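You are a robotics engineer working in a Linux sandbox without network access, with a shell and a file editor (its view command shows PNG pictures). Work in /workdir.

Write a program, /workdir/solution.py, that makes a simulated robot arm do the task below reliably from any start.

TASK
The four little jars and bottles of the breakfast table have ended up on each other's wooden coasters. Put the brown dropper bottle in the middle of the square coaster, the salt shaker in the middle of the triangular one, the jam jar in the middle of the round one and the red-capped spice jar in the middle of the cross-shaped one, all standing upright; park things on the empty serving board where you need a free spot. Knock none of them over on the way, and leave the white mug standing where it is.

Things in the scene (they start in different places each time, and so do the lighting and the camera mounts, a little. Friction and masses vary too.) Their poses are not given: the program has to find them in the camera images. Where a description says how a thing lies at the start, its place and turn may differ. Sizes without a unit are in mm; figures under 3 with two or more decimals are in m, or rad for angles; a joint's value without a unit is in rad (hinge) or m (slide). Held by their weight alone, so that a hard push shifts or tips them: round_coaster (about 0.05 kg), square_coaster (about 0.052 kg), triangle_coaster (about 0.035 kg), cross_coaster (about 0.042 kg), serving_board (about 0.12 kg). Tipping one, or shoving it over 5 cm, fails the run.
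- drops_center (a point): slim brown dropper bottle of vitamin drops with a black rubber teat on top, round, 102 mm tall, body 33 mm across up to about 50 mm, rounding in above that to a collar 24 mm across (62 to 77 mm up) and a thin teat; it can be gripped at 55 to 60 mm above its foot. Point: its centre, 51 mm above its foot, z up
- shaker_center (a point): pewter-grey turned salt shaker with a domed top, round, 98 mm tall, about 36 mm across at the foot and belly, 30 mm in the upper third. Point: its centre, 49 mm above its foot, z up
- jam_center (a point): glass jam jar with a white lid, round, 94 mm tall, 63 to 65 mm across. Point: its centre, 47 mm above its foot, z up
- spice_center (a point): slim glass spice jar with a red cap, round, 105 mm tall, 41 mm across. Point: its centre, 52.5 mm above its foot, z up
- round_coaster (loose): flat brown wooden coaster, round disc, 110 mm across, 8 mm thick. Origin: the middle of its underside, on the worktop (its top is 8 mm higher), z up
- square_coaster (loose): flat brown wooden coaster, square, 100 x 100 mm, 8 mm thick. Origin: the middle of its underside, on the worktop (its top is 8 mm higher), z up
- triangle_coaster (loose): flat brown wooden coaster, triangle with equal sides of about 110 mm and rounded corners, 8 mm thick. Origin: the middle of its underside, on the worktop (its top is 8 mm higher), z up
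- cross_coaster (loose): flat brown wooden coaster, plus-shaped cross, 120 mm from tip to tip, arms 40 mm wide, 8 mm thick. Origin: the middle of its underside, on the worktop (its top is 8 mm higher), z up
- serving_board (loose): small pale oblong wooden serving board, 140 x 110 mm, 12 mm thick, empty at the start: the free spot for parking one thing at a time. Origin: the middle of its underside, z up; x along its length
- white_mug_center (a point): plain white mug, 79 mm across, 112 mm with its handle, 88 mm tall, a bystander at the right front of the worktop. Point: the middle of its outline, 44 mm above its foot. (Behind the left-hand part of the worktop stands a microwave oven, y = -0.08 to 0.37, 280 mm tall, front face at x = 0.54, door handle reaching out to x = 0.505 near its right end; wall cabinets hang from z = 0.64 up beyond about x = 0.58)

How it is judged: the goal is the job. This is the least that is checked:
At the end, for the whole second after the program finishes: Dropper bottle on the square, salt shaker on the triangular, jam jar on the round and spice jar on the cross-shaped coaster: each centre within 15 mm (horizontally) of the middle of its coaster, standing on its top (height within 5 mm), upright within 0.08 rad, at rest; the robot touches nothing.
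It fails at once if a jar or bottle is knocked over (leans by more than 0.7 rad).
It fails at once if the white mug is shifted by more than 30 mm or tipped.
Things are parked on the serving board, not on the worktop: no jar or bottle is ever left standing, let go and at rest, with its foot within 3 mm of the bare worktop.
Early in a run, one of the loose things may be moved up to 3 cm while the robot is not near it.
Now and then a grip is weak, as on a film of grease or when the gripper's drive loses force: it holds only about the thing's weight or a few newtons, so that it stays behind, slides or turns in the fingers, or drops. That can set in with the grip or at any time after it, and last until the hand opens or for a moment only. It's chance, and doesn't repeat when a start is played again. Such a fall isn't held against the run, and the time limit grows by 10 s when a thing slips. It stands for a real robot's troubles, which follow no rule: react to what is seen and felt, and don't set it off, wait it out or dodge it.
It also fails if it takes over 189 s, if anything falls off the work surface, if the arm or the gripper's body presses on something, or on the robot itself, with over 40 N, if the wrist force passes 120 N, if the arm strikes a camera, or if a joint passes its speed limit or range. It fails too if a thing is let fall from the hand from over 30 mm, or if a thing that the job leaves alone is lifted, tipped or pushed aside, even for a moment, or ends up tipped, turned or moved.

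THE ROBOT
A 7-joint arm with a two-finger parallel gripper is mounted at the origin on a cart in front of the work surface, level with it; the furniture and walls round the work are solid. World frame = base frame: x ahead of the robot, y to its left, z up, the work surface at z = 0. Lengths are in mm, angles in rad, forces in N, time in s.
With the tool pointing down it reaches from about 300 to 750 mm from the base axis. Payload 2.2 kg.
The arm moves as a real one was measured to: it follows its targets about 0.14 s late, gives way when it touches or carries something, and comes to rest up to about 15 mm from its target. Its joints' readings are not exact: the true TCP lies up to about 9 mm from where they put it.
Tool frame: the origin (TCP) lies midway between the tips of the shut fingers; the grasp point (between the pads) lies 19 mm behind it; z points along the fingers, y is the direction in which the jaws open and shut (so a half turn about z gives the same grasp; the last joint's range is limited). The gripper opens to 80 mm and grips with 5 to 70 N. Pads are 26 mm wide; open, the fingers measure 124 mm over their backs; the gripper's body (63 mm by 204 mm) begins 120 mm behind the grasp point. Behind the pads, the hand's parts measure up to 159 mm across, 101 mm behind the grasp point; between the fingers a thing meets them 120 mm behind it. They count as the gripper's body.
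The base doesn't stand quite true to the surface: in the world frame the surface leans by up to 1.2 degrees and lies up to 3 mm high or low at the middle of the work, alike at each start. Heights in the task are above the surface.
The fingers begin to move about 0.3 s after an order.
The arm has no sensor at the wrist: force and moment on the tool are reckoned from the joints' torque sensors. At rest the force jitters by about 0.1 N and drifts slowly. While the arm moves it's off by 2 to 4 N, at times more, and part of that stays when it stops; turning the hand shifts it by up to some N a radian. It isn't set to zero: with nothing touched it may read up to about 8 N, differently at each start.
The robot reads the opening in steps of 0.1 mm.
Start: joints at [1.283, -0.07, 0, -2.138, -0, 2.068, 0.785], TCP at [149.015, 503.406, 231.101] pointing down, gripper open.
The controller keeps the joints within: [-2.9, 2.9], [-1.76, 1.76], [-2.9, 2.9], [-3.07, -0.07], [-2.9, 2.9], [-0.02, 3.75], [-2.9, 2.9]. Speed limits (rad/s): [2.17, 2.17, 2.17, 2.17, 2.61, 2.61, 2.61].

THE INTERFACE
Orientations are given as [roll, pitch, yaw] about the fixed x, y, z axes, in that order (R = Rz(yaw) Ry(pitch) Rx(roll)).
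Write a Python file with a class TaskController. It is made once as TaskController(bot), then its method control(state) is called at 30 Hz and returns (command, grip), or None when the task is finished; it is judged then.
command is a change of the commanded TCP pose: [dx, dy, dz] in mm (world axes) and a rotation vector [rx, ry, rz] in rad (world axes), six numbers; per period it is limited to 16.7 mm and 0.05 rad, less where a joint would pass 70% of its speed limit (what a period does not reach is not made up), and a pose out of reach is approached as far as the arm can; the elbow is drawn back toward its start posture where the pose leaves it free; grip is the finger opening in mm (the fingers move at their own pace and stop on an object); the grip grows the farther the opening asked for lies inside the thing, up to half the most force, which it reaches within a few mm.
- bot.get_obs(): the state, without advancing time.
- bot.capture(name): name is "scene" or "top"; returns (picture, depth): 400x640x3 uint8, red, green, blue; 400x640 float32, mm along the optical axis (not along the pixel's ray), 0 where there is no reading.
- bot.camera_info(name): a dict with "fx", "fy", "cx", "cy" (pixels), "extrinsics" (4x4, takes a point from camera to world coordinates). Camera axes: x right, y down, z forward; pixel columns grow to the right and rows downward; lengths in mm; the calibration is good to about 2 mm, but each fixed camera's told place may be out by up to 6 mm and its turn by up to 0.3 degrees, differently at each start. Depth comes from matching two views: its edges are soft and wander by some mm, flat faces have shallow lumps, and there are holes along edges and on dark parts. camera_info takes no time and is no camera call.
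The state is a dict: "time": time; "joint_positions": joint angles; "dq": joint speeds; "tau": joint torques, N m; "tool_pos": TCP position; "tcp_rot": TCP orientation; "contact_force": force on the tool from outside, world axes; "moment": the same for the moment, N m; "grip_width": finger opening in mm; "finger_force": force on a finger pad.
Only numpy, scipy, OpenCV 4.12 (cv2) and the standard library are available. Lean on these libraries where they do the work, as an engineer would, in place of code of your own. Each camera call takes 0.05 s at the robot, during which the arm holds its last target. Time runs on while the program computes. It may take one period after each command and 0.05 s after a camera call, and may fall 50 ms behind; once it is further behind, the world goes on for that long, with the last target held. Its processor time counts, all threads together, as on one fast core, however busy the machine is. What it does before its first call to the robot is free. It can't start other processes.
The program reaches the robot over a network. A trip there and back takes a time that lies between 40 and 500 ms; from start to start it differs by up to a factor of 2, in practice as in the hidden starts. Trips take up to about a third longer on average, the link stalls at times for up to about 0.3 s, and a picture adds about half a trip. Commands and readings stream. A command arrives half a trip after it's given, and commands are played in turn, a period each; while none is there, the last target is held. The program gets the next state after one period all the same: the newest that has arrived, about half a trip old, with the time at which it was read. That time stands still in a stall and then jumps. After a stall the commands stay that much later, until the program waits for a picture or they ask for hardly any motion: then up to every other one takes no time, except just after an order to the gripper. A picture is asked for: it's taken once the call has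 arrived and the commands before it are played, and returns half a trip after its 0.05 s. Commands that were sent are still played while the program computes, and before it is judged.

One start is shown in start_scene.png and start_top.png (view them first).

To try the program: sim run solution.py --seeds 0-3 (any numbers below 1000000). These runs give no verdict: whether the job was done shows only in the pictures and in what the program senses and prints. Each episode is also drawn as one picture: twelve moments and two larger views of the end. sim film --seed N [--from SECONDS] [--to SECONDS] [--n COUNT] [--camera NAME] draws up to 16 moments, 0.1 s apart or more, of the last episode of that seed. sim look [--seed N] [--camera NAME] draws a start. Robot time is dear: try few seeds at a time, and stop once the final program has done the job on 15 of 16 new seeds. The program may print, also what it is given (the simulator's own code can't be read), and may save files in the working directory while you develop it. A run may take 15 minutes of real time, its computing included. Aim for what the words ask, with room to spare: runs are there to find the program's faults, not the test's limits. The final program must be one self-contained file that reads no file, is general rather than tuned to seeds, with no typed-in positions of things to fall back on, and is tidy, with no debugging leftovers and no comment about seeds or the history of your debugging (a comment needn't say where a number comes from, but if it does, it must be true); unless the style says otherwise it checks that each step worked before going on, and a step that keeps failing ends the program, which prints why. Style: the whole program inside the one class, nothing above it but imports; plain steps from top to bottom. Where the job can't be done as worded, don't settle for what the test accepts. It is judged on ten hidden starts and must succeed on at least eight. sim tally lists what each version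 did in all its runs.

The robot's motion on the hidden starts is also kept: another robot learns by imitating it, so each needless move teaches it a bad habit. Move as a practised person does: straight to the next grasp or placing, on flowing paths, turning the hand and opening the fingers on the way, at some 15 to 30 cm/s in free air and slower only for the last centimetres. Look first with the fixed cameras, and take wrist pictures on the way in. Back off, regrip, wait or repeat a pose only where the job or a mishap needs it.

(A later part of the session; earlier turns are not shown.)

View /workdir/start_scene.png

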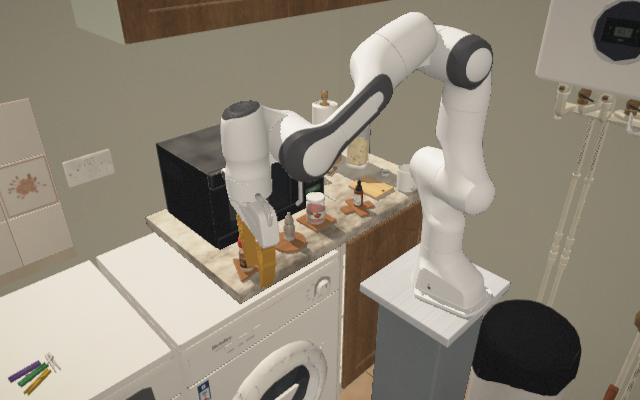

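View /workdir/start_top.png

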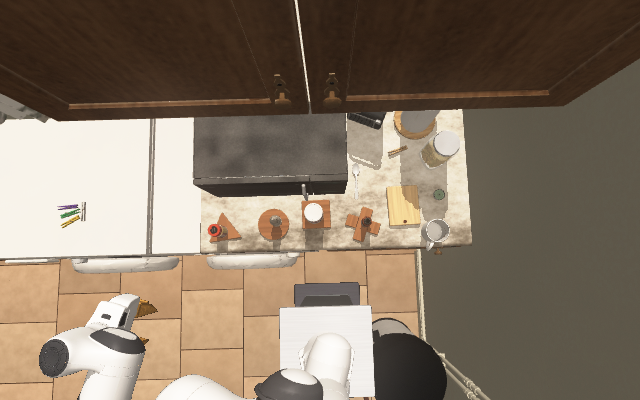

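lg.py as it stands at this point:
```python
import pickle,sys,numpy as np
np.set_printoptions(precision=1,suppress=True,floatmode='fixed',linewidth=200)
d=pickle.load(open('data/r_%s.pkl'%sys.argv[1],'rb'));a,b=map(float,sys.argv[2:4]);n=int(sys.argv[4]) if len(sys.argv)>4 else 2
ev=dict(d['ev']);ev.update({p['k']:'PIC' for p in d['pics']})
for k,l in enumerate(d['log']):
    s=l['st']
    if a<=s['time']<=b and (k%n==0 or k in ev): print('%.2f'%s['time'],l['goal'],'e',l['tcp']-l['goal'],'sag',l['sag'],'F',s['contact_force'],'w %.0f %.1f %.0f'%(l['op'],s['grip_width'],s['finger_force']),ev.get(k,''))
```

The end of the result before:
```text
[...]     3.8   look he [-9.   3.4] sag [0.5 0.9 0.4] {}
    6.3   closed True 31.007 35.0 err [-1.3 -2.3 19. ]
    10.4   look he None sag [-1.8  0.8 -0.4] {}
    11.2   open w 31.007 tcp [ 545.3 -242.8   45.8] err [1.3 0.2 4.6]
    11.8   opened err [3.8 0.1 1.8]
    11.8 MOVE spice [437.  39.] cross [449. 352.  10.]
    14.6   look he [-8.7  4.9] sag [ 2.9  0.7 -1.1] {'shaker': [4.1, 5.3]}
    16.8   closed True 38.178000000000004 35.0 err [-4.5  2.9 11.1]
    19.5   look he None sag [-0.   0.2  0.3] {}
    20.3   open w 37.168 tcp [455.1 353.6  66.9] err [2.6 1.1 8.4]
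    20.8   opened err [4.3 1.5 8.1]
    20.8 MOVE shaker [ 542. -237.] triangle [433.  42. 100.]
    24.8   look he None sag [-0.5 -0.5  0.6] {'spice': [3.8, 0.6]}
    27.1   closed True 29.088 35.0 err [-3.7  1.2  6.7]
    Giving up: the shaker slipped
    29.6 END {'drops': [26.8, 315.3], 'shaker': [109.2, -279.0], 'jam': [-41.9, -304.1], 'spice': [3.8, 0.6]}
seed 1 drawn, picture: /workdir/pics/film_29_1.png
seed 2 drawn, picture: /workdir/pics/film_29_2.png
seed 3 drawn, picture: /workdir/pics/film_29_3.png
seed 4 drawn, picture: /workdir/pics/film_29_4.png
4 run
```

```bash
cd /workdir; python3 lg.py 37491 26.6 30 1; python3 lg.py 37491 16.6 21 3;  python3 lg.py 37460 49.2 54.3 4; sim film --seed 4 --from 27 --to 31 --n 16
```

```text
26.62 [ 545.6 -237.5   45.3] e [0.5 0.6 0.7] sag [-0.1  0.9  0.5] F [-2.3  6.1 -0.4] w 18 67.9 0 
26.65 [ 545.6 -237.5   45.3] e [0.6 0.6 0.8] sag [-0.1  0.9  0.5] F [-2.4  6.1 -1.2] w 18 66.9 0 
26.69 [ 545.6 -237.5   45.3] e [0.8 0.7 0.8] sag [-0.1  0.9  0.5] F [-3.2  6.4 -1.0] w 18 63.9 0 
26.73 [ 545.6 -237.5   45.3] e [1.0 0.8 0.9] sag [-0.1  0.9  0.5] F [-2.9  6.5 -0.8] w 18 61.1 0 
26.75 [ 545.6 -237.5   45.3] e [1.0 0.8 0.9] sag [-0.1  0.9  0.5] F [-3.0  6.8 -0.8] w 18 58.8 0 
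26.79 [ 545.6 -237.5   45.3] e [1.1 0.9 0.9] sag [-0.1  0.9  0.5] F [-3.1  6.9 -0.5] w 18 54.7 0 
26.82 [ 545.6 -237.5   45.3] e [1.2 1.0 0.9] sag [-0.1  0.9  0.5] F [-2.9  7.4 -1.0] w 18 51.5 0 
26.86 [ 545.6 -237.5   45.3] e [1.2 1.0 0.8] sag [-0.1  0.9  0.5] F [-3.2  7.0 -0.9] w 18 48.2 0 
26.89 [ 545.6 -237.5   45.3] e [1.2 1.1 0.8] sag [-0.1  0.9  0.5] F [-2.9  7.5 -0.9] w 18 44.8 0 
26.93 [ 545.6 -237.5   45.3] e [1.2 1.1 0.8] sag [-0.1  0.9  0.5] F [-3.0  6.4 -0.8] w 18 41.5 1 
26.96 [ 545.6 -237.5   45.3] e [1.2 0.9 0.8] sag [-0.1  0.9  0.5] F [-3.4  6.6 -1.3] w 18 38.2 0 
26.99 [ 545.6 -237.5   45.3] e [1.2 0.7 0.8] sag [-0.1  0.9  0.5] F [-2.9  6.1 -0.7] w 18 34.8 0 
27.02 [ 545.6 -237.5   45.3] e [1.2 0.6 0.8] sag [-0.1  0.9  0.5] F [-2.9  7.1 -0.8] w 18 31.6 11 
27.06 [ 545.6 -237.5   45.3] e [1.3 0.7 0.8] sag [-0.1  0.9  0.5] F [-3.0  6.9  0.9] w 18 29.2 35 
27.09 [ 545.6 -237.5   45.3] e [1.4 0.8 0.9] sag [-0.1  0.9  0.5] F [-2.8  6.9  1.3] w 18 29.1 35 
27.12 [ 545.6 -237.5   46.4] e [ 1.5  0.8 -0.3] sag [-0.0  1.0  0.5] F [-2.8  7.1  0.8] w 18 29.1 35 follow
27.16 [ 545.6 -237.5   47.2] e [ 1.5  0.8 -1.1] sag [0.1 1.0 0.5] F [-2.4  7.2  1.5] w 18 29.1 35 
27.19 [ 545.6 -237.5   48.9] e [ 1.5  0.8 -2.8] sag [0.1 1.1 0.5] F [-2.3  7.4  1.4] w 18 29.5 27 
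27.23 [ 545.6 -237.5   51.3] e [ 1.5  0.9 -5.2] sag [0.2 1.1 0.5] F [-2.2  7.1  1.9] w 18 30.6 17 
27.26 [ 545.6 -237.5   54.6] e [ 1.6  1.0 -8.5] sag [0.2 1.1 0.5] F [-1.9  6.6  1.5] w 18 30.8 15 
27.29 [ 545.6 -237.5   58.5] e [  1.6   1.2 -12.5] sag [0.2 1.0 0.5] F [-2.1  7.0  1.8] w 18 30.9 15 
27.32 [ 545.5 -237.4   63.2] e [  1.7   1.2 -17.2] sag [0.2 1.0 0.5] F [-1.6  6.9  2.1] w 18 30.9 15 
27.36 [ 545.5 -237.3   68.6] e [  1.8   1.2 -22.7] sag [0.2 0.9 0.4] F [-1.6  7.3  2.3] w 18 30.9 14 
27.39 [ 545.4 -237.0   74.8] e [  1.9   1.0 -28.8] sag [0.2 0.9 0.4] F [-1.6  7.1  2.8] w 18 30.9 14 
27.43 [ 545.2 -236.6   81.6] e [  2.0   0.6 -35.7] sag [0.2 0.8 0.4] F [-1.5  7.5  2.5] w 18 30.9 14 
27.46 [ 545.0 -235.9   89.2] e [  2.4  -0.2 -43.1] sag [0.2 0.8 0.4] F [-1.1  7.1  0.7] w 18 30.9 14 
27.49 [ 544.5 -234.8   97.3] e [  2.9  -1.4 -51.0] sag [0.1 0.7 0.4] F [-1.5  6.4 -0.5] w 18 30.9 14 
27.52 [ 543.9 -233.2  105.9] e [  3.6  -3.0 -59.1] sag [0.1 0.7 0.3] F [-1.1  6.6 -1.4] w 18 30.9 14 
27.56 [ 543.1 -231.2  114.4] e [  4.6  -5.1 -66.4] sag [0.1 0.7 0.3] F [-1.1  5.6 -2.2] w 18 30.9 14 
27.59 [ 542.2 -228.7  122.4] e [  5.6  -7.6 -72.8] sag [0.1 0.6 0.3] F [-1.7  6.6 -3.9] w 18 30.9 14 
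27.62 [ 541.0 -225.6  129.9] e [  6.6 -10.5 -78.0] sag [0.1 0.6 0.3] F [-1.3  5.7 -3.7] w 18 30.8 14 
27.66 [ 539.6 -222.0  137.0] e [  7.8 -13.9 -81.9] sag [0.1 0.6 0.3] F [-0.9  4.4 -3.1] w 18 30.6 14 
27.69 [ 538.0 -217.8  143.5] e [  9.0 -17.8 -84.3] sag [0.1 0.5 0.3] F [-0.3  3.9 -4.1] w 18 29.9 14 
27.73 [ 536.2 -213.2  149.4] e [ 10.7 -22.2 -84.9] sag [0.1 0.5 0.2] F [-2.3  3.3 -1.0] w 18 26.7 15 
27.76 [ 534.2 -208.0  154.5] e [ 12.9 -27.3 -82.9] sag [0.1 0.5 0.2] F [-1.6  5.2 -3.2] w 18 24.5 14 
27.79 [ 532.1 -202.6  158.8] e [ 15.0 -32.2 -79.3] sag [0.1 0.5 0.2] F [-0.4  5.6 -4.6] w 18 23.7 14 
27.82 [ 529.9 -196.7  162.3] e [ 17.0 -37.0 -74.3] sag [0.1 0.4 0.2] F [-0.3  5.0 -0.4] w 18 21.5 7 
27.86 [ 527.5 -190.5  165.1] e [ 19.3 -41.7 -68.0] sag [0.1 0.4 0.2] F [-0.8  4.6 -0.2] w 18 19.8 0 
27.89 [ 524.9 -183.8  167.2] e [ 21.6 -46.5 -60.8] sag [0.1 0.4 0.2] F [-1.0  6.4 -0.4] w 18 18.9 0 
27.93 [ 522.1 -176.5  168.8] e [ 23.9 -51.2 -53.0] sag [0.1 0.4 0.2] F [-2.0  4.0 -0.1] w 18 18.4 0 
27.96 [ 519.0 -168.6  169.7] e [ 26.4 -56.1 -44.7] sag [0.1 0.4 0.2] F [-0.5  4.8 -0.6] w 18 18.2 0 
27.99 [ 515.9 -160.4  170.0] e [ 29.1 -60.9 -36.3] sag [0.1 0.3 0.2] F [-1.7  4.6 -0.5] w 18 18.1 0 
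28.02 [ 512.6 -152.0  170.1] e [ 31.8 -65.6 -28.0] sag [0.1 0.3 0.2] F [-1.4  4.8 -0.9] w 18 18.1 0 
28.06 [ 509.4 -143.6  170.1] e [ 34.2 -69.7 -20.5] sag [0.1 0.3 0.1] F [-1.2  6.6 -0.9] w 18 18.0 0 
28.09 [ 506.2 -135.2  170.1] e [ 36.4 -73.5 -13.9] sag [0.1 0.3 0.1] F [-2.0  4.2 -0.7] w 18 18.0 0 
28.12 [ 502.9 -126.8  170.1] e [ 38.2 -76.8  -8.4] sag [0.1 0.3 0.1] F [-2.0  4.8 -0.9] w 18 18.0 0 
28.16 [ 499.7 -118.4  170.1] e [ 39.7 -79.6  -4.0] sag [0.1 0.3 0.1] F [-1.4  5.1 -0.1] w 18 18.0 0 
28.19 [ 496.5 -110.0  170.1] e [ 40.9 -81.8  -0.6] sag [0.1 0.3 0.1] F [ 0.1  4.2 -0.2] w 18 18.0 0 
28.23 [ 493.2 -101.6  170.1] e [ 41.8 -83.5   1.7] sag [0.0 0.2 0.1] F [ 0.3  2.3 -0.3] w 18 18.0 0 
28.26 [490.0 -93.2 170.1] e [ 42.5 -84.5   3.1] sag [0.0 0.2 0.1] F [-0.5  4.1 -1.1] w 18 18.0 0 
28.29 [486.7 -84.8 170.1] e [ 42.9 -84.9   3.7] sag [0.0 0.2 0.1] F [-1.4  4.8  0.5] w 18 18.0 0 
28.32 [483.5 -76.4 170.1] e [ 42.9 -84.8   3.7] sag [0.0 0.2 0.1] F [-0.9  4.3 -0.1] w 18 18.0 0 
28.36 [480.3 -68.0 170.1] e [ 42.6 -84.3   3.2] sag [0.0 0.2 0.1] F [-1.4  3.1 -0.4] w 18 18.0 0 
28.39 [477.0 -59.6 170.1] e [ 42.1 -83.6   2.5] sag [0.0 0.2 0.1] F [-2.6  3.5  0.8] w 18 18.0 0 
28.43 [473.8 -51.2 170.1] e [ 41.6 -82.7   1.8] sag [0.0 0.2 0.1] F [-1.4  4.0 -2.2] w 18 18.0 0 
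28.46 [470.6 -42.8 170.1] e [ 41.1 -81.8   1.0] sag [0.0 0.2 0.1] F [-0.6  5.4 -2.9] w 18 18.0 0 
28.49 [467.3 -34.4 170.0] e [ 40.7 -81.0   0.5] sag [0.0 0.2 0.1] F [-2.5  3.7 -1.3] w 18 18.0 0 
28.52 [464.1 -26.1 169.6] e [ 40.3 -80.4   0.4] sag [0.0 0.2 0.1] F [-1.0  4.9  0.5] w 18 18.0 0 
28.56 [460.9 -17.8 168.7] e [ 39.9 -79.7   0.9] sag [0.0 0.1 0.1] F [-2.4  4.5  0.1] w 18 18.0 0 
28.59 [457.9 -10.0 167.1] e [ 39.4 -78.8   2.3] sag [0.0 0.1 0.1] F [-1.0  4.1 -1.2] w 18 18.0 0 
28.62 [455.1  -2.7 164.7] e [ 38.7 -77.4   4.5] sag [0.0 0.1 0.1] F [-2.0  5.5 -1.6] w 18 18.0 0 
28.66 [452.6   3.9 161.8] e [ 37.7 -75.5   7.4] sag [0.0 0.1 0.1] F [ 0.3  5.3 -0.8] w 18 18.0 0 
28.69 [450.3   9.8 158.1] e [ 36.5 -73.1  11.1] sag [0.0 0.1 0.1] F [-0.9  4.5  0.1] w 18 18.0 0 
28.73 [448.2  15.1 154.0] e [ 35.0 -70.2  15.3] sag [0.0 0.1 0.1] F [-1.2  6.3 -1.5] w 18 18.0 0 
28.76 [446.4  19.9 149.2] e [ 33.4 -66.7  20.2] sag [0.0 0.1 0.1] F [-0.9  6.3 -0.3] w 18 18.0 0 
28.79 [444.7  24.2 143.9] e [ 31.7 -62.9  25.5] sag [0.0 0.1 0.0] F [-1.5  5.1 -0.9] w 18 18.0 0 
28.82 [443.3  28.0 137.9] e [ 30.2 -58.6  31.3] sag [0.0 0.1 0.0] F [-2.8  3.3 -0.0] w 18 18.0 0 
28.86 [442.0  31.3 131.4] e [ 28.9 -54.0  37.3] sag [0.0 0.1 0.0] F [-2.5  4.5 -1.1] w 18 18.0 0 
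28.88 [440.9  34.1 124.7] e [ 28.3 -51.0  43.3] sag [0.0 0.1 0.0] F [-2.1  3.8  0.6] w 18 18.0 0 
28.93 [440.1  36.3 118.3] e [ 26.9 -43.8  47.9] sag [0.0 0.1 0.0] F [-1.7  5.3  0.9] w 18 18.0 0 
28.96 [439.5  37.9 112.4] e [ 25.8 -38.3  51.6] sag [0.0 0.1 0.0] F [-3.1  7.5 -0.8] w 18 18.0 0 
28.99 [439.0  39.0 107.1] e [ 24.6 -32.8  54.0] sag [0.0 0.1 0.0] F [-1.3  6.7 -0.2] w 18 18.0 0 
29.02 [438.7  39.9 102.3] e [ 23.2 -27.6  55.3] sag [0.0 0.1 0.0] F [-0.5  6.3 -0.5] w 18 18.0 0 
29.06 [438.4  40.5  98.0] e [ 21.3 -22.9  55.8] sag [0.0 0.1 0.0] F [-0.1  7.0 -0.7] w 18 18.0 0 
29.09 [438.2  41.0  94.2] e [ 19.3 -18.6  55.5] sag [0.0 0.1 0.0] F [-1.8  5.6 -0.5] w 18 18.0 0 
29.12 [438.1  41.4  90.8] e [ 17.2 -14.9  54.4] sag [0.0 0.1 0.0] F [-1.8  6.2 -0.6] w 18 18.0 0 
29.16 [438.0  41.6  87.7] e [ 15.2 -11.6  52.5] sag [0.0 0.1 0.0] F [-1.0  5.3 -0.7] w 18 18.0 0 
29.19 [437.9  41.8  85.0] e [13.2 -8.8 50.0] sag [0.0 0.1 0.0] F [-3.2  5.7 -1.1] w 18 18.0 0 
29.23 [437.9  42.0  82.6] e [11.3 -6.5 46.9] sag [0.0 0.1 0.0] F [-2.1  5.5 -0.6] w 18 18.0 0 
29.26 [437.8  42.1  80.4] e [ 9.6 -4.7 43.5] sag [0.0 0.0 0.0] F [-3.1  6.0 -2.5] w 18 18.0 0 
29.29 [437.8  42.1  78.5] e [ 8.2 -3.4 39.9] sag [0.0 0.0 0.0] F [-1.8  5.1 -0.2] w 18 18.0 0 
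29.32 [437.8  42.2  76.8] e [ 6.9 -2.7 36.2] sag [0.0 0.0 0.0] F [-1.6  5.0 -1.1] w 18 18.0 0 
29.36 [437.8  42.2  75.3] e [ 6.0 -2.2 32.7] sag [0.0 0.0 0.0] F [-2.7  4.9 -0.7] w 18 18.0 0 
29.39 [437.8  42.3  73.9] e [ 5.3 -2.0 29.3] sag [0.3 0.1 0.0] F [-2.7  5.9 -0.3] w 18 18.0 0 
29.43 [437.8  42.3  72.8] e [ 4.9 -1.9 26.0] sag [ 0.5  0.1 -0.0] F [-2.7  5.1 -1.4] w 18 18.0 0 
29.46 [437.7  42.3  72.0] e [ 4.6 -1.7 22.9] sag [ 0.7  0.1 -0.0] F [-3.5  5.2 -1.2] w 18 18.0 0 
29.49 [437.7  42.3  71.3] e [ 4.6 -1.5 20.0] sag [ 0.9  0.0 -0.0] F [-3.4  4.4 -2.6] w 18 18.0 0 
29.52 [437.7  42.4  70.8] e [ 4.6 -1.3 17.4] sag [ 1.1  0.0 -0.0] F [-3.8  4.1 -0.9] w 18 18.0 0 
29.56 [437.7  42.4  70.4] e [ 4.8 -1.0 15.1] sag [ 1.3 -0.0 -0.0] F [-2.0  3.8 -1.5] w 18 18.0 0 
29.59 [437.7  42.4  70.2] e [ 5.0 -0.8 12.9] sag [ 1.5 -0.0 -0.1] F [-3.6  5.0 -1.0] w 18 18.0 0 
29.62 [437.7  42.4  70.1] e [ 5.2 -0.5 10.8] sag [ 1.8 -0.0 -0.1] F [-1.9  5.4 -2.6] w 18 18.0 0 
16.69 [440.4  39.5  57.3] e [-0.2 -0.6  2.7] sag [ 1.5 -0.4 -0.8] F [-3.1  3.9 -0.6] w 23 39.9 1 
16.79 [440.4  39.5  58.4] e [-0.2 -0.6  1.6] sag [ 1.5 -0.4 -0.6] F [-3.0  4.2 -1.2] w 23 38.2 35 follow
16.89 [440.4  39.5  63.3] e [-0.2 -0.6 -3.3] sag [ 1.5 -0.5 -0.5] F [-3.2  4.1 -1.4] w 23 38.2 35 
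16.98 [438.9  39.6  73.9] e [  1.3  -0.7 -13.9] sag [ 1.3 -0.5 -0.4] F [-3.3  4.1 -1.4] w 23 38.2 35 
17.09 [430.7  42.0  85.0] e [  9.5  -3.0 -24.9] sag [ 1.1 -0.4 -0.4] F [-3.2  4.3 -1.6] w 23 38.2 35 
17.18 [418.8  50.7  96.9] e [ 21.0 -11.7 -36.6] sag [ 0.9 -0.3 -0.3] F [-3.2  3.6 -2.5] w 23 38.2 35 
17.29 [406.8  66.4 105.7] e [ 30.5 -27.6 -41.7] sag [ 0.8 -0.3 -0.3] F [-2.5  5.3 -2.5] w 23 38.2 35 
17.39 [395.4  88.6 111.0] e [ 38.8 -48.8 -38.0] sag [ 0.7 -0.3 -0.2] F [ 0.4  3.5 -2.8] w 23 38.2 35 
17.49 [387.0 109.5 112.8] e [ 41.3 -64.5 -27.4] sag [ 0.6 -0.2 -0.2] F [ 1.4  4.0 -2.4] w 23 38.2 35 
17.59 [383.8 126.8 113.0] e [ 35.1 -68.6 -15.1] sag [ 0.5 -0.2 -0.2] F [-1.3  3.3  0.2] w 23 38.2 35 
17.69 [384.6 148.1 113.0] e [ 22.6 -68.5  -5.5] sag [ 0.4 -0.2 -0.1] F [-0.6  5.1 -1.7] w 23 38.2 35 
17.79 [385.6 174.3 113.0] e [ 10.1 -71.4  -0.1] sag [ 0.4 -0.1 -0.1] F [-1.8  6.5 -0.7] w 23 38.2 35 
17.89 [386.6 201.3 113.0] e [  1.0 -78.3   2.0] sag [ 0.3 -0.1 -0.1] F [-2.0  5.2 -2.0] w 23 38.2 35 
17.99 [387.7 228.3 113.0] e [ -5.4 -87.9   2.2] sag [ 0.3 -0.1 -0.1] F [-2.4  4.4 -3.6] w 23 38.2 35 
18.09 [388.7 254.1 113.0] e [ -9.7 -94.3   3.8] sag [ 0.2 -0.1 -0.1] F [-0.1  3.1 -2.7] w 23 38.2 35 
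18.19 [390.9 274.6 113.0] e [-12.8 -90.5   6.4] sag [ 0.2 -0.1 -0.1] F [-1.8  2.6 -2.2] w 23 38.2 35 
18.29 [399.2 294.4 112.4] e [-21.0 -83.7   9.0] sag [ 0.2 -0.1 -0.1] F [-2.4  4.3 -3.2] w 23 38.2 35 
18.39 [410.9 316.5 110.2] e [-31.9 -79.7  11.9] sag [ 0.1 -0.1 -0.0] F [-3.3  3.5 -1.6] w 23 38.2 35 
18.49 [422.2 332.9 106.5] e [-41.1 -73.1  15.4] sag [ 0.1 -0.0 -0.0] F [-3.5  4.3 -1.7] w 23 38.2 35 
18.59 [431.6 343.0 102.1] e [-44.2 -63.0  19.6] sag [ 0.1 -0.0 -0.0] F [-2.7  3.8 -3.1] w 23 38.2 35 
18.69 [439.0 348.4  97.8] e [-40.3 -48.0  23.4] sag [ 0.1 -0.0 -0.0] F [-3.7  4.9 -2.1] w 23 38.2 35 
18.79 [444.6 351.0  94.0] e [-32.5 -29.8  24.1] sag [ 0.1 -0.0 -0.0] F [-3.2  6.4 -1.2] w 23 38.2 35 
18.89 [448.6 352.0  91.1] e [-23.9 -14.5  20.3] sag [ 0.1 -0.0 -0.0] F [-0.9  2.6 -0.1] w 23 38.2 35 
18.99 [451.1 352.4  89.1] e [-16.0  -5.5  13.6] sag [0.1 0.2 0.6] F [-2.1  5.1 -2.1] w 23 38.2 35 
19.09 [452.3 352.5  88.2] e [-9.4 -1.9  6.4] sag [0.1 0.3 0.5] F [-1.5  4.6 -4.1] w 23 38.2 35 
19.19 [452.5 352.6  86.9] e [ 1.2  0.3 -1.8] sag [ 0.1  0.2 -2.6] F [-2.2  5.2 -2.0] w 23 38.2 35 PIC
19.57 [452.5 352.6  82.7] e [1.4 1.1 2.7] sag [ 0.3  0.4 -2.5] F [-1.9  6.3 -1.7] w 23 38.2 35 
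19.68 [452.5 352.6  76.5] e [1.4 1.4 9.2] sag [ 0.5  0.6 -2.5] F [-2.1  6.2 -1.5] w 23 38.2 35 
19.77 [452.5 352.6  70.2] e [ 1.7  1.3 15.6] sag [ 0.6  0.7 -2.4] F [-2.7  6.3 -1.1] w 23 38.9 7 
19.88 [452.5 352.6  64.7] e [ 1.9  0.5 20.2] sag [ 0.8  0.8 -2.4] F [-3.0  5.8 -0.5] w 23 37.2 35 
19.98 [452.5 352.6  60.9] e [ 1.5 -0.3 21.0] sag [ 1.0  0.7 -2.4] F [-1.4  5.6 -2.0] w 23 37.2 35 
20.07 [452.5 352.6  59.0] e [ 1.4 -0.1 17.8] sag [ 1.2  0.6 -2.4] F [-2.0  3.7 -0.6] w 23 37.2 35 
20.18 [452.5 352.6  58.5] e [ 1.4  0.3 12.1] sag [ 1.3  0.6 -2.4] F [-2.0  5.8 -1.5] w 23 37.2 35 
20.27 [452.5 352.6  58.5] e [2.6 1.1 8.4] sag [ 1.3  0.6 -2.4] F [-2.0  4.8  3.2] w 73 37.2 35 open
20.38 [452.5 352.6  58.5] e [3.1 1.2 8.4] sag [ 1.3  0.6 -2.4] F [-2.5  3.3  4.8] w 73 37.2 35 
20.48 [452.5 352.6  58.5] e [3.3 1.4 8.3] sag [ 1.3  0.6 -2.4] F [-2.0  4.6  6.1] w 73 37.2 35 
20.57 [452.5 352.6  58.5] e [3.4 1.6 8.4] sag [ 1.3  0.6 -2.4] F [-2.6  3.9  6.3] w 73 37.2 35 
20.68 [452.5 352.6  58.5] e [3.7 1.8 8.4] sag [ 1.3  0.6 -2.4] F [-3.3  4.2  6.2] w 73 37.2 35 
20.77 [452.5 352.6  58.5] e [4.0 1.9 8.4] sag [ 1.3  0.6 -2.4] F [-2.9  4.4  3.1] w 73 39.0 7 
20.84 [452.5 352.6  59.7] e [4.3 1.5 7.0] sag [ 1.5  0.7 -1.9] F [-1.5  4.6  0.5] w 73 44.2 0 follow
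20.88 [452.5 352.6  60.5] e [4.4 1.1 5.7] sag [ 1.8  0.8 -1.5] F [-2.5  4.4 -0.2] w 73 47.3 0 
20.98 [452.5 352.6  67.8] e [ 4.5  0.2 -3.2] sag [ 2.2  0.8 -1.0] F [-3.9  5.4 -0.7] w 73 57.1 0 
49.23 [439.2 101.7  45.3] e [ 0.7 -0.1  0.4] sag [ 1.2 -1.1  1.3] F [ 1.9 -2.8 -0.1] w 18 42.3 0 
49.36 [439.2 101.7  45.3] e [0.8 0.1 0.5] sag [ 1.2 -1.1  1.3] F [ 1.7 -2.5  0.8] w 18 30.5 35 
49.42 [439.2 101.7  46.4] e [ 0.8  0.2 -0.7] sag [ 1.3 -1.1  1.3] F [ 1.8 -3.0  1.7] w 18 30.5 35 follow
49.49 [439.2 101.7  48.9] e [ 0.8  0.2 -3.1] sag [ 1.3 -1.1  1.3] F [ 1.9 -3.0  1.6] w 18 30.5 35 
49.62 [439.2 101.6  63.2] e [  0.8   0.2 -17.5] sag [ 1.2 -0.9  1.1] F [ 1.8 -3.0  1.6] w 18 30.5 35 
49.75 [439.4 100.4  89.2] e [  0.6   1.5 -43.3] sag [ 1.0 -0.8  0.9] F [ 2.3 -2.8 -0.4] w 18 30.5 35 
49.89 [440.4  94.5 123.6] e [ -3.1   6.8 -74.2] sag [ 0.8 -0.6  0.7] F [ 1.0 -2.4 -2.9] w 18 30.5 35 
50.02 [442.6  81.0 154.7] e [ -7.0  18.6 -90.2] sag [ 0.6 -0.5  0.6] F [ 1.7 -2.2 -1.2] w 18 30.5 35 
50.16 [445.8  61.6 174.1] e [ -7.6  32.6 -75.8] sag [ 0.5 -0.4  0.5] F [ 1.0 -0.9 -3.6] w 18 30.5 35 
50.29 [450.4  33.8 183.7] e [ -8.3  48.6 -47.5] sag [ 0.4 -0.3  0.4] F [ 1.2 -2.0 -1.1] w 18 30.5 35 
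50.42 [456.1  -0.9 184.8] e [-11.7  65.9 -19.3] sag [ 0.3 -0.3  0.3] F [ 0.6 -2.5 -0.3] w 18 30.5 35 
50.55 [461.9 -36.4 184.8] e [-15.9  81.2  -5.3] sag [ 0.3 -0.2  0.3] F [ 0.6 -1.0 -1.3] w 18 30.5 35 
50.68 [467.7 -71.9 184.8] e [-18.2  87.2  -1.9] sag [ 0.2 -0.2  0.2] F [1.2 0.2 0.0] w 18 28.8 21 
50.83 [ 473.6 -107.4  184.8] e [-21.7  85.5  -0.9] sag [ 0.2 -0.1  0.2] F [ 1.6 -2.8 -3.3] w 18 27.0 35 
50.95 [ 479.4 -143.0  184.8] e [-24.5  88.5   0.7] sag [ 0.2 -0.1  0.1] F [ 1.1 -2.6 -1.6] w 18 27.0 35 
51.09 [ 485.2 -178.5  184.8] e [-25.4  88.1   2.0] sag [ 0.1 -0.1  0.1] F [ 1.6 -3.4 -0.5] w 18 27.0 35 
51.22 [ 491.0 -214.0  184.8] e [-26.0  91.7   2.5] sag [ 0.1 -0.1  0.1] F [-0.5 -0.7 -3.3] w 18 27.0 35 
51.36 [ 496.9 -249.5  184.7] e [-25.5  89.6   2.5] sag [ 0.1 -0.1  0.1] F [-0.8 -0.2 -2.6] w 18 27.0 35 
51.48 [ 502.2 -281.9  181.6] e [-25.4  87.5   5.6] sag [ 0.1 -0.1  0.1] F [ 1.4 -2.7 -3.5] w 18 27.0 35 
51.62 [ 506.2 -306.6  169.0] e [-23.5  73.9  18.1] sag [ 0.1 -0.0  0.0] F [-0.4 -1.9 -1.6] w 18 27.0 35 
51.75 [ 509.2 -324.5  145.6] e [-19.7  60.0  40.1] sag [ 0.0 -0.0  0.0] F [ 1.3 -0.5 -1.0] w 18 27.0 35 
51.89 [ 510.8 -334.2  116.8] e [-13.0  38.6  58.8] sag [ 0.0 -0.0  0.0] F [ 1.2 -4.2  0.5] w 18 27.0 35 
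52.02 [ 511.3 -337.3   96.8] e [-7.8 21.3 59.5] sag [ 0.0 -0.0  0.0] F [ 0.9 -4.2  0.1] w 18 27.0 35 
52.16 [ 511.4 -338.2   84.1] e [-5.2  7.6 40.7] sag [ 0.0 -0.0  0.0] F [-1.0 -2.2 -0.9] w 18 27.0 35 
52.28 [ 511.5 -338.5   76.1] e [-4.6  2.8 22.3] sag [ 0.0 -0.0  0.0] F [ 0.6 -2.8 -3.4] w 18 27.0 35 
52.42 [ 511.5 -338.6   71.4] e [-3.7  1.9  8.4] sag [-0.6  0.3 -0.0] F [ 0.2 -2.4 -1.2] w 18 27.0 35 
52.56 [ 511.5 -338.6   69.8] e [-2.7  2.1  0.9] sag [-1.2  0.6 -0.1] F [-1.1 -2.0 -1.4] w 18 27.0 35 
52.59 [ 511.5 -338.6   68.7] e [-1.2  1.7 -1.9] sag [-1.3  0.7 -3.1] F [-1.8 -2.7 -1.6] w 18 27.0 35 PIC
52.94 [ 511.5 -338.6   64.5] e [-0.9  1.4  2.5] sag [-1.4  1.0 -3.1] F [ 0.1 -3.4 -0.9] w 18 27.0 35 
53.08 [ 511.5 -338.6   56.1] e [-0.4  1.2 11.3] sag [-1.5  1.2 -3.1] F [ 0.4 -2.9 -1.6] w 18 27.0 35 
53.22 [ 511.5 -338.6   48.1] e [ 0.1  1.4 18.5] sag [-1.5  1.4 -3.1] F [ 1.7 -2.9 -1.0] w 18 27.0 35 
53.35 [ 511.5 -338.6   42.6] e [ 0.7  1.1 19.1] sag [-1.4  1.6 -3.0] F [ 0.7 -1.0 -0.4] w 18 27.0 35 
53.48 [ 511.5 -338.6   40.4] e [ 0.7  0.6 13.4] sag [-1.2  1.6 -3.1] F [ 0.8 -3.8 -3.1] w 18 27.0 35 
53.61 [ 511.5 -338.6   40.3] e [0.4 0.3 5.1] sag [-1.2  1.6 -3.1] F [ 0.2 -3.5 -0.7] w 18 27.0 35 
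53.65 [ 511.5 -338.6   40.3] e [0.3 0.3 3.1] sag [-1.2  1.6 -3.1] F [-0.5 -3.2 -0.6] w 68 27.0 35 open
53.74 [ 511.5 -338.6   40.3] e [ 0.9 -0.3  1.5] sag [-1.2  1.6 -3.1] F [ 0.5 -2.5  1.1] w 68 27.0 35 
53.88 [ 511.5 -338.6   40.3] e [ 1.2 -0.4  1.5] sag [-1.2  1.6 -3.1] F [ 0.1 -3.1 -0.1] w 68 27.0 35 
54.02 [ 511.5 -338.6   40.3] e [ 1.3 -0.4  1.4] sag [-1.2  1.6 -3.1] F [-0.5 -3.2  0.9] w 68 27.0 35 
54.15 [ 511.5 -338.6   40.3] e [ 1.6 -0.4  1.5] sag [-1.2  1.6 -3.1] F [-0.0 -3.4  1.7] w 68 30.6 2 
54.24 [ 511.3 -338.6   41.4] e [ 2.5 -0.6  0.8] sag [-1.1  1.6 -2.9] F [ 0.2 -3.9  2.0] w 68 38.7 0 follow
54.28 [ 511.2 -338.5   42.2] e [ 3.0 -0.5  0.1] sag [-0.9  1.6 -2.9] F [ 0.8 -3.5  2.7] w 68 42.7 0 
picture: /workdir/pics/part_0_4.png
```

View /workdir/pics/part_0_4.png

```bash
cd /workdir; cat > sl.py <<'E'
import pickle,sys,glob,numpy as np
# list anomalies while holding
for f in (['data/r_%s.pkl'%t for t in sys.argv[1:]] or sorted(glob.glob('data/r_*.pkl'))):
    L=pickle.load(open(f,'rb'))['log'];prev=None;n=0
    for k,l in enumerate(L):
        if l['held'] and not prev: w0=l['st']['grip_width'];tr=[];n+=1
        if l['held']: tr.append((l['st']['time'],l['st']['grip_width'],l['st']['finger_force'],l['tcp'][2]))
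        if prev and not l['held'] or (k==len(L)-1 and l['held']):
            a=np.array(tr);bad=(a[:,2]<30)|(abs(np.diff(a[:,1],prepend=w0))>.25)
            if bad.any(): print(f[7:-4],prev,'t0 %.1f..%.1f w0 %.1f'%(a[0,0],a[-1,0],w0),' '.join('%.2f:w%.1f/f%.0f/z%.0f'%tuple(r) for r in a[bad][::max(1,bad.sum()//8)]))
        prev=l['held']
    print(f,n,'carries')
E
python3 sl.py
```

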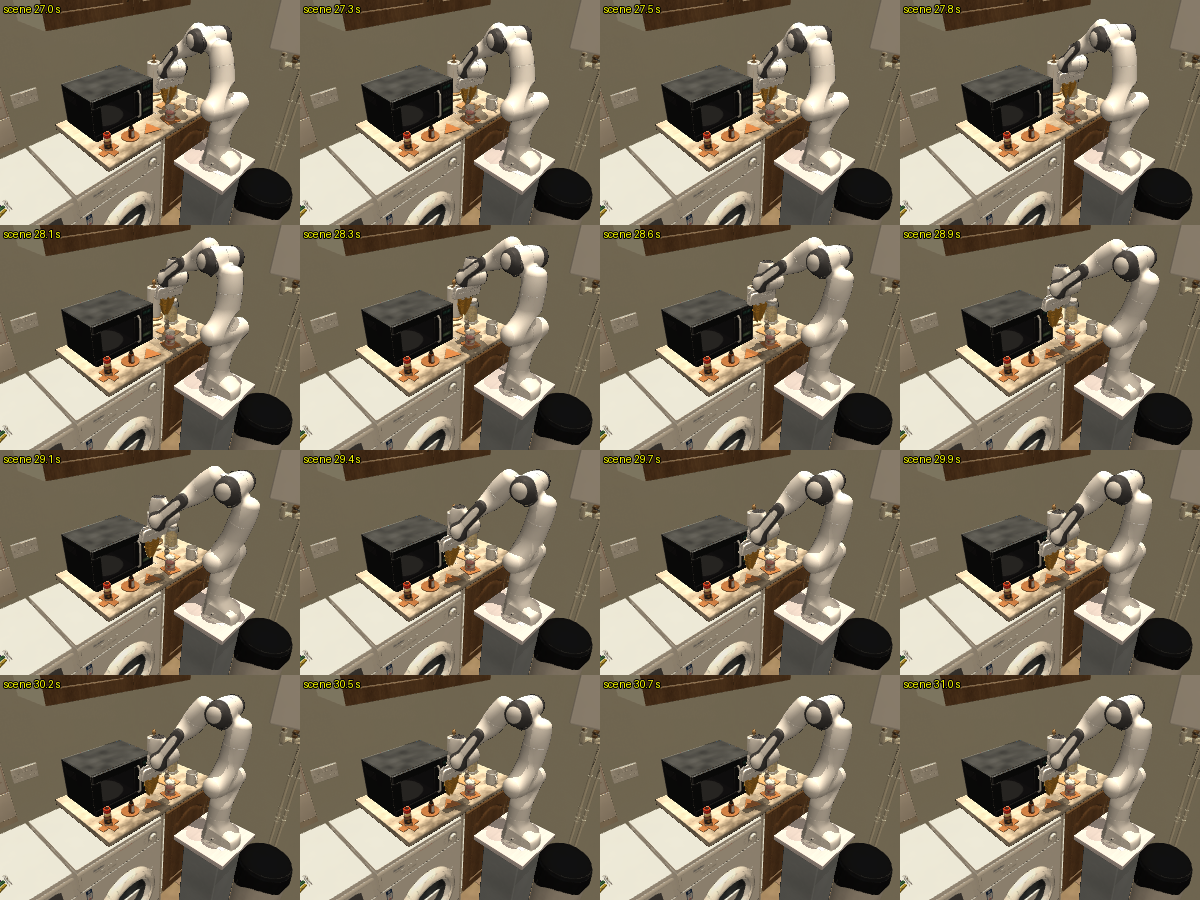

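```text
data/r_35942.pkl 5 carries
37277 spice t0 34.4..36.9 w0 38.3 34.42:w37.2/f28/z60 34.68:w37.9/f18/z60 34.95:w37.9/f18/z76 35.22:w37.9/f18/z109 35.48:w37.9/f18/z117 35.75:w37.9/f18/z101 36.28:w37.9/f18/z86 36.55:w37.9/f18/z85 36.82:w37.9/f18/z70
data/r_37277.pkl 5 carries
37305 drops t0 25.7..29.7 w0 29.3 25.81:w29.5/f14/z49 25.84:w30.9/f4/z49 25.88:w31.4/f2/z49 25.91:w31.5/f2/z49 25.94:w31.5/f2/z49 25.98:w31.5/f2/z49 26.00:w31.5/f2/z49 26.04:w31.5/f2/z49 26.07:w31.5/f2/z50 26.11:w31.5/f2/z50 26.14:w28.2/f35/z50
data/r_37305.pkl 6 carries
37460 shaker t0 49.4..53.6 w0 30.5 50.68:w28.8/f21/z183 50.73:w27.0/f35/z183
data/r_37460.pkl 6 carries
37491 spice t0 16.8..20.2 w0 38.2 19.71:w37.3/f36/z86 19.74:w38.5/f11/z86 19.77:w38.9/f7/z86 19.81:w39.0/f6/z86 19.84:w37.3/f35/z85
37491 shaker t0 27.1..27.8 w0 29.1 27.19:w29.5/f27/z46 27.26:w30.8/f15/z46 27.32:w30.9/f15/z46 27.39:w30.9/f14/z46 27.46:w30.9/f14/z46 27.52:w30.9/f14/z47 27.59:w30.9/f14/z50 27.66:w30.6/f14/z55 27.73:w26.7/f15/z65 27.79:w23.7/f14/z80
data/r_37491.pkl 3 carries
```

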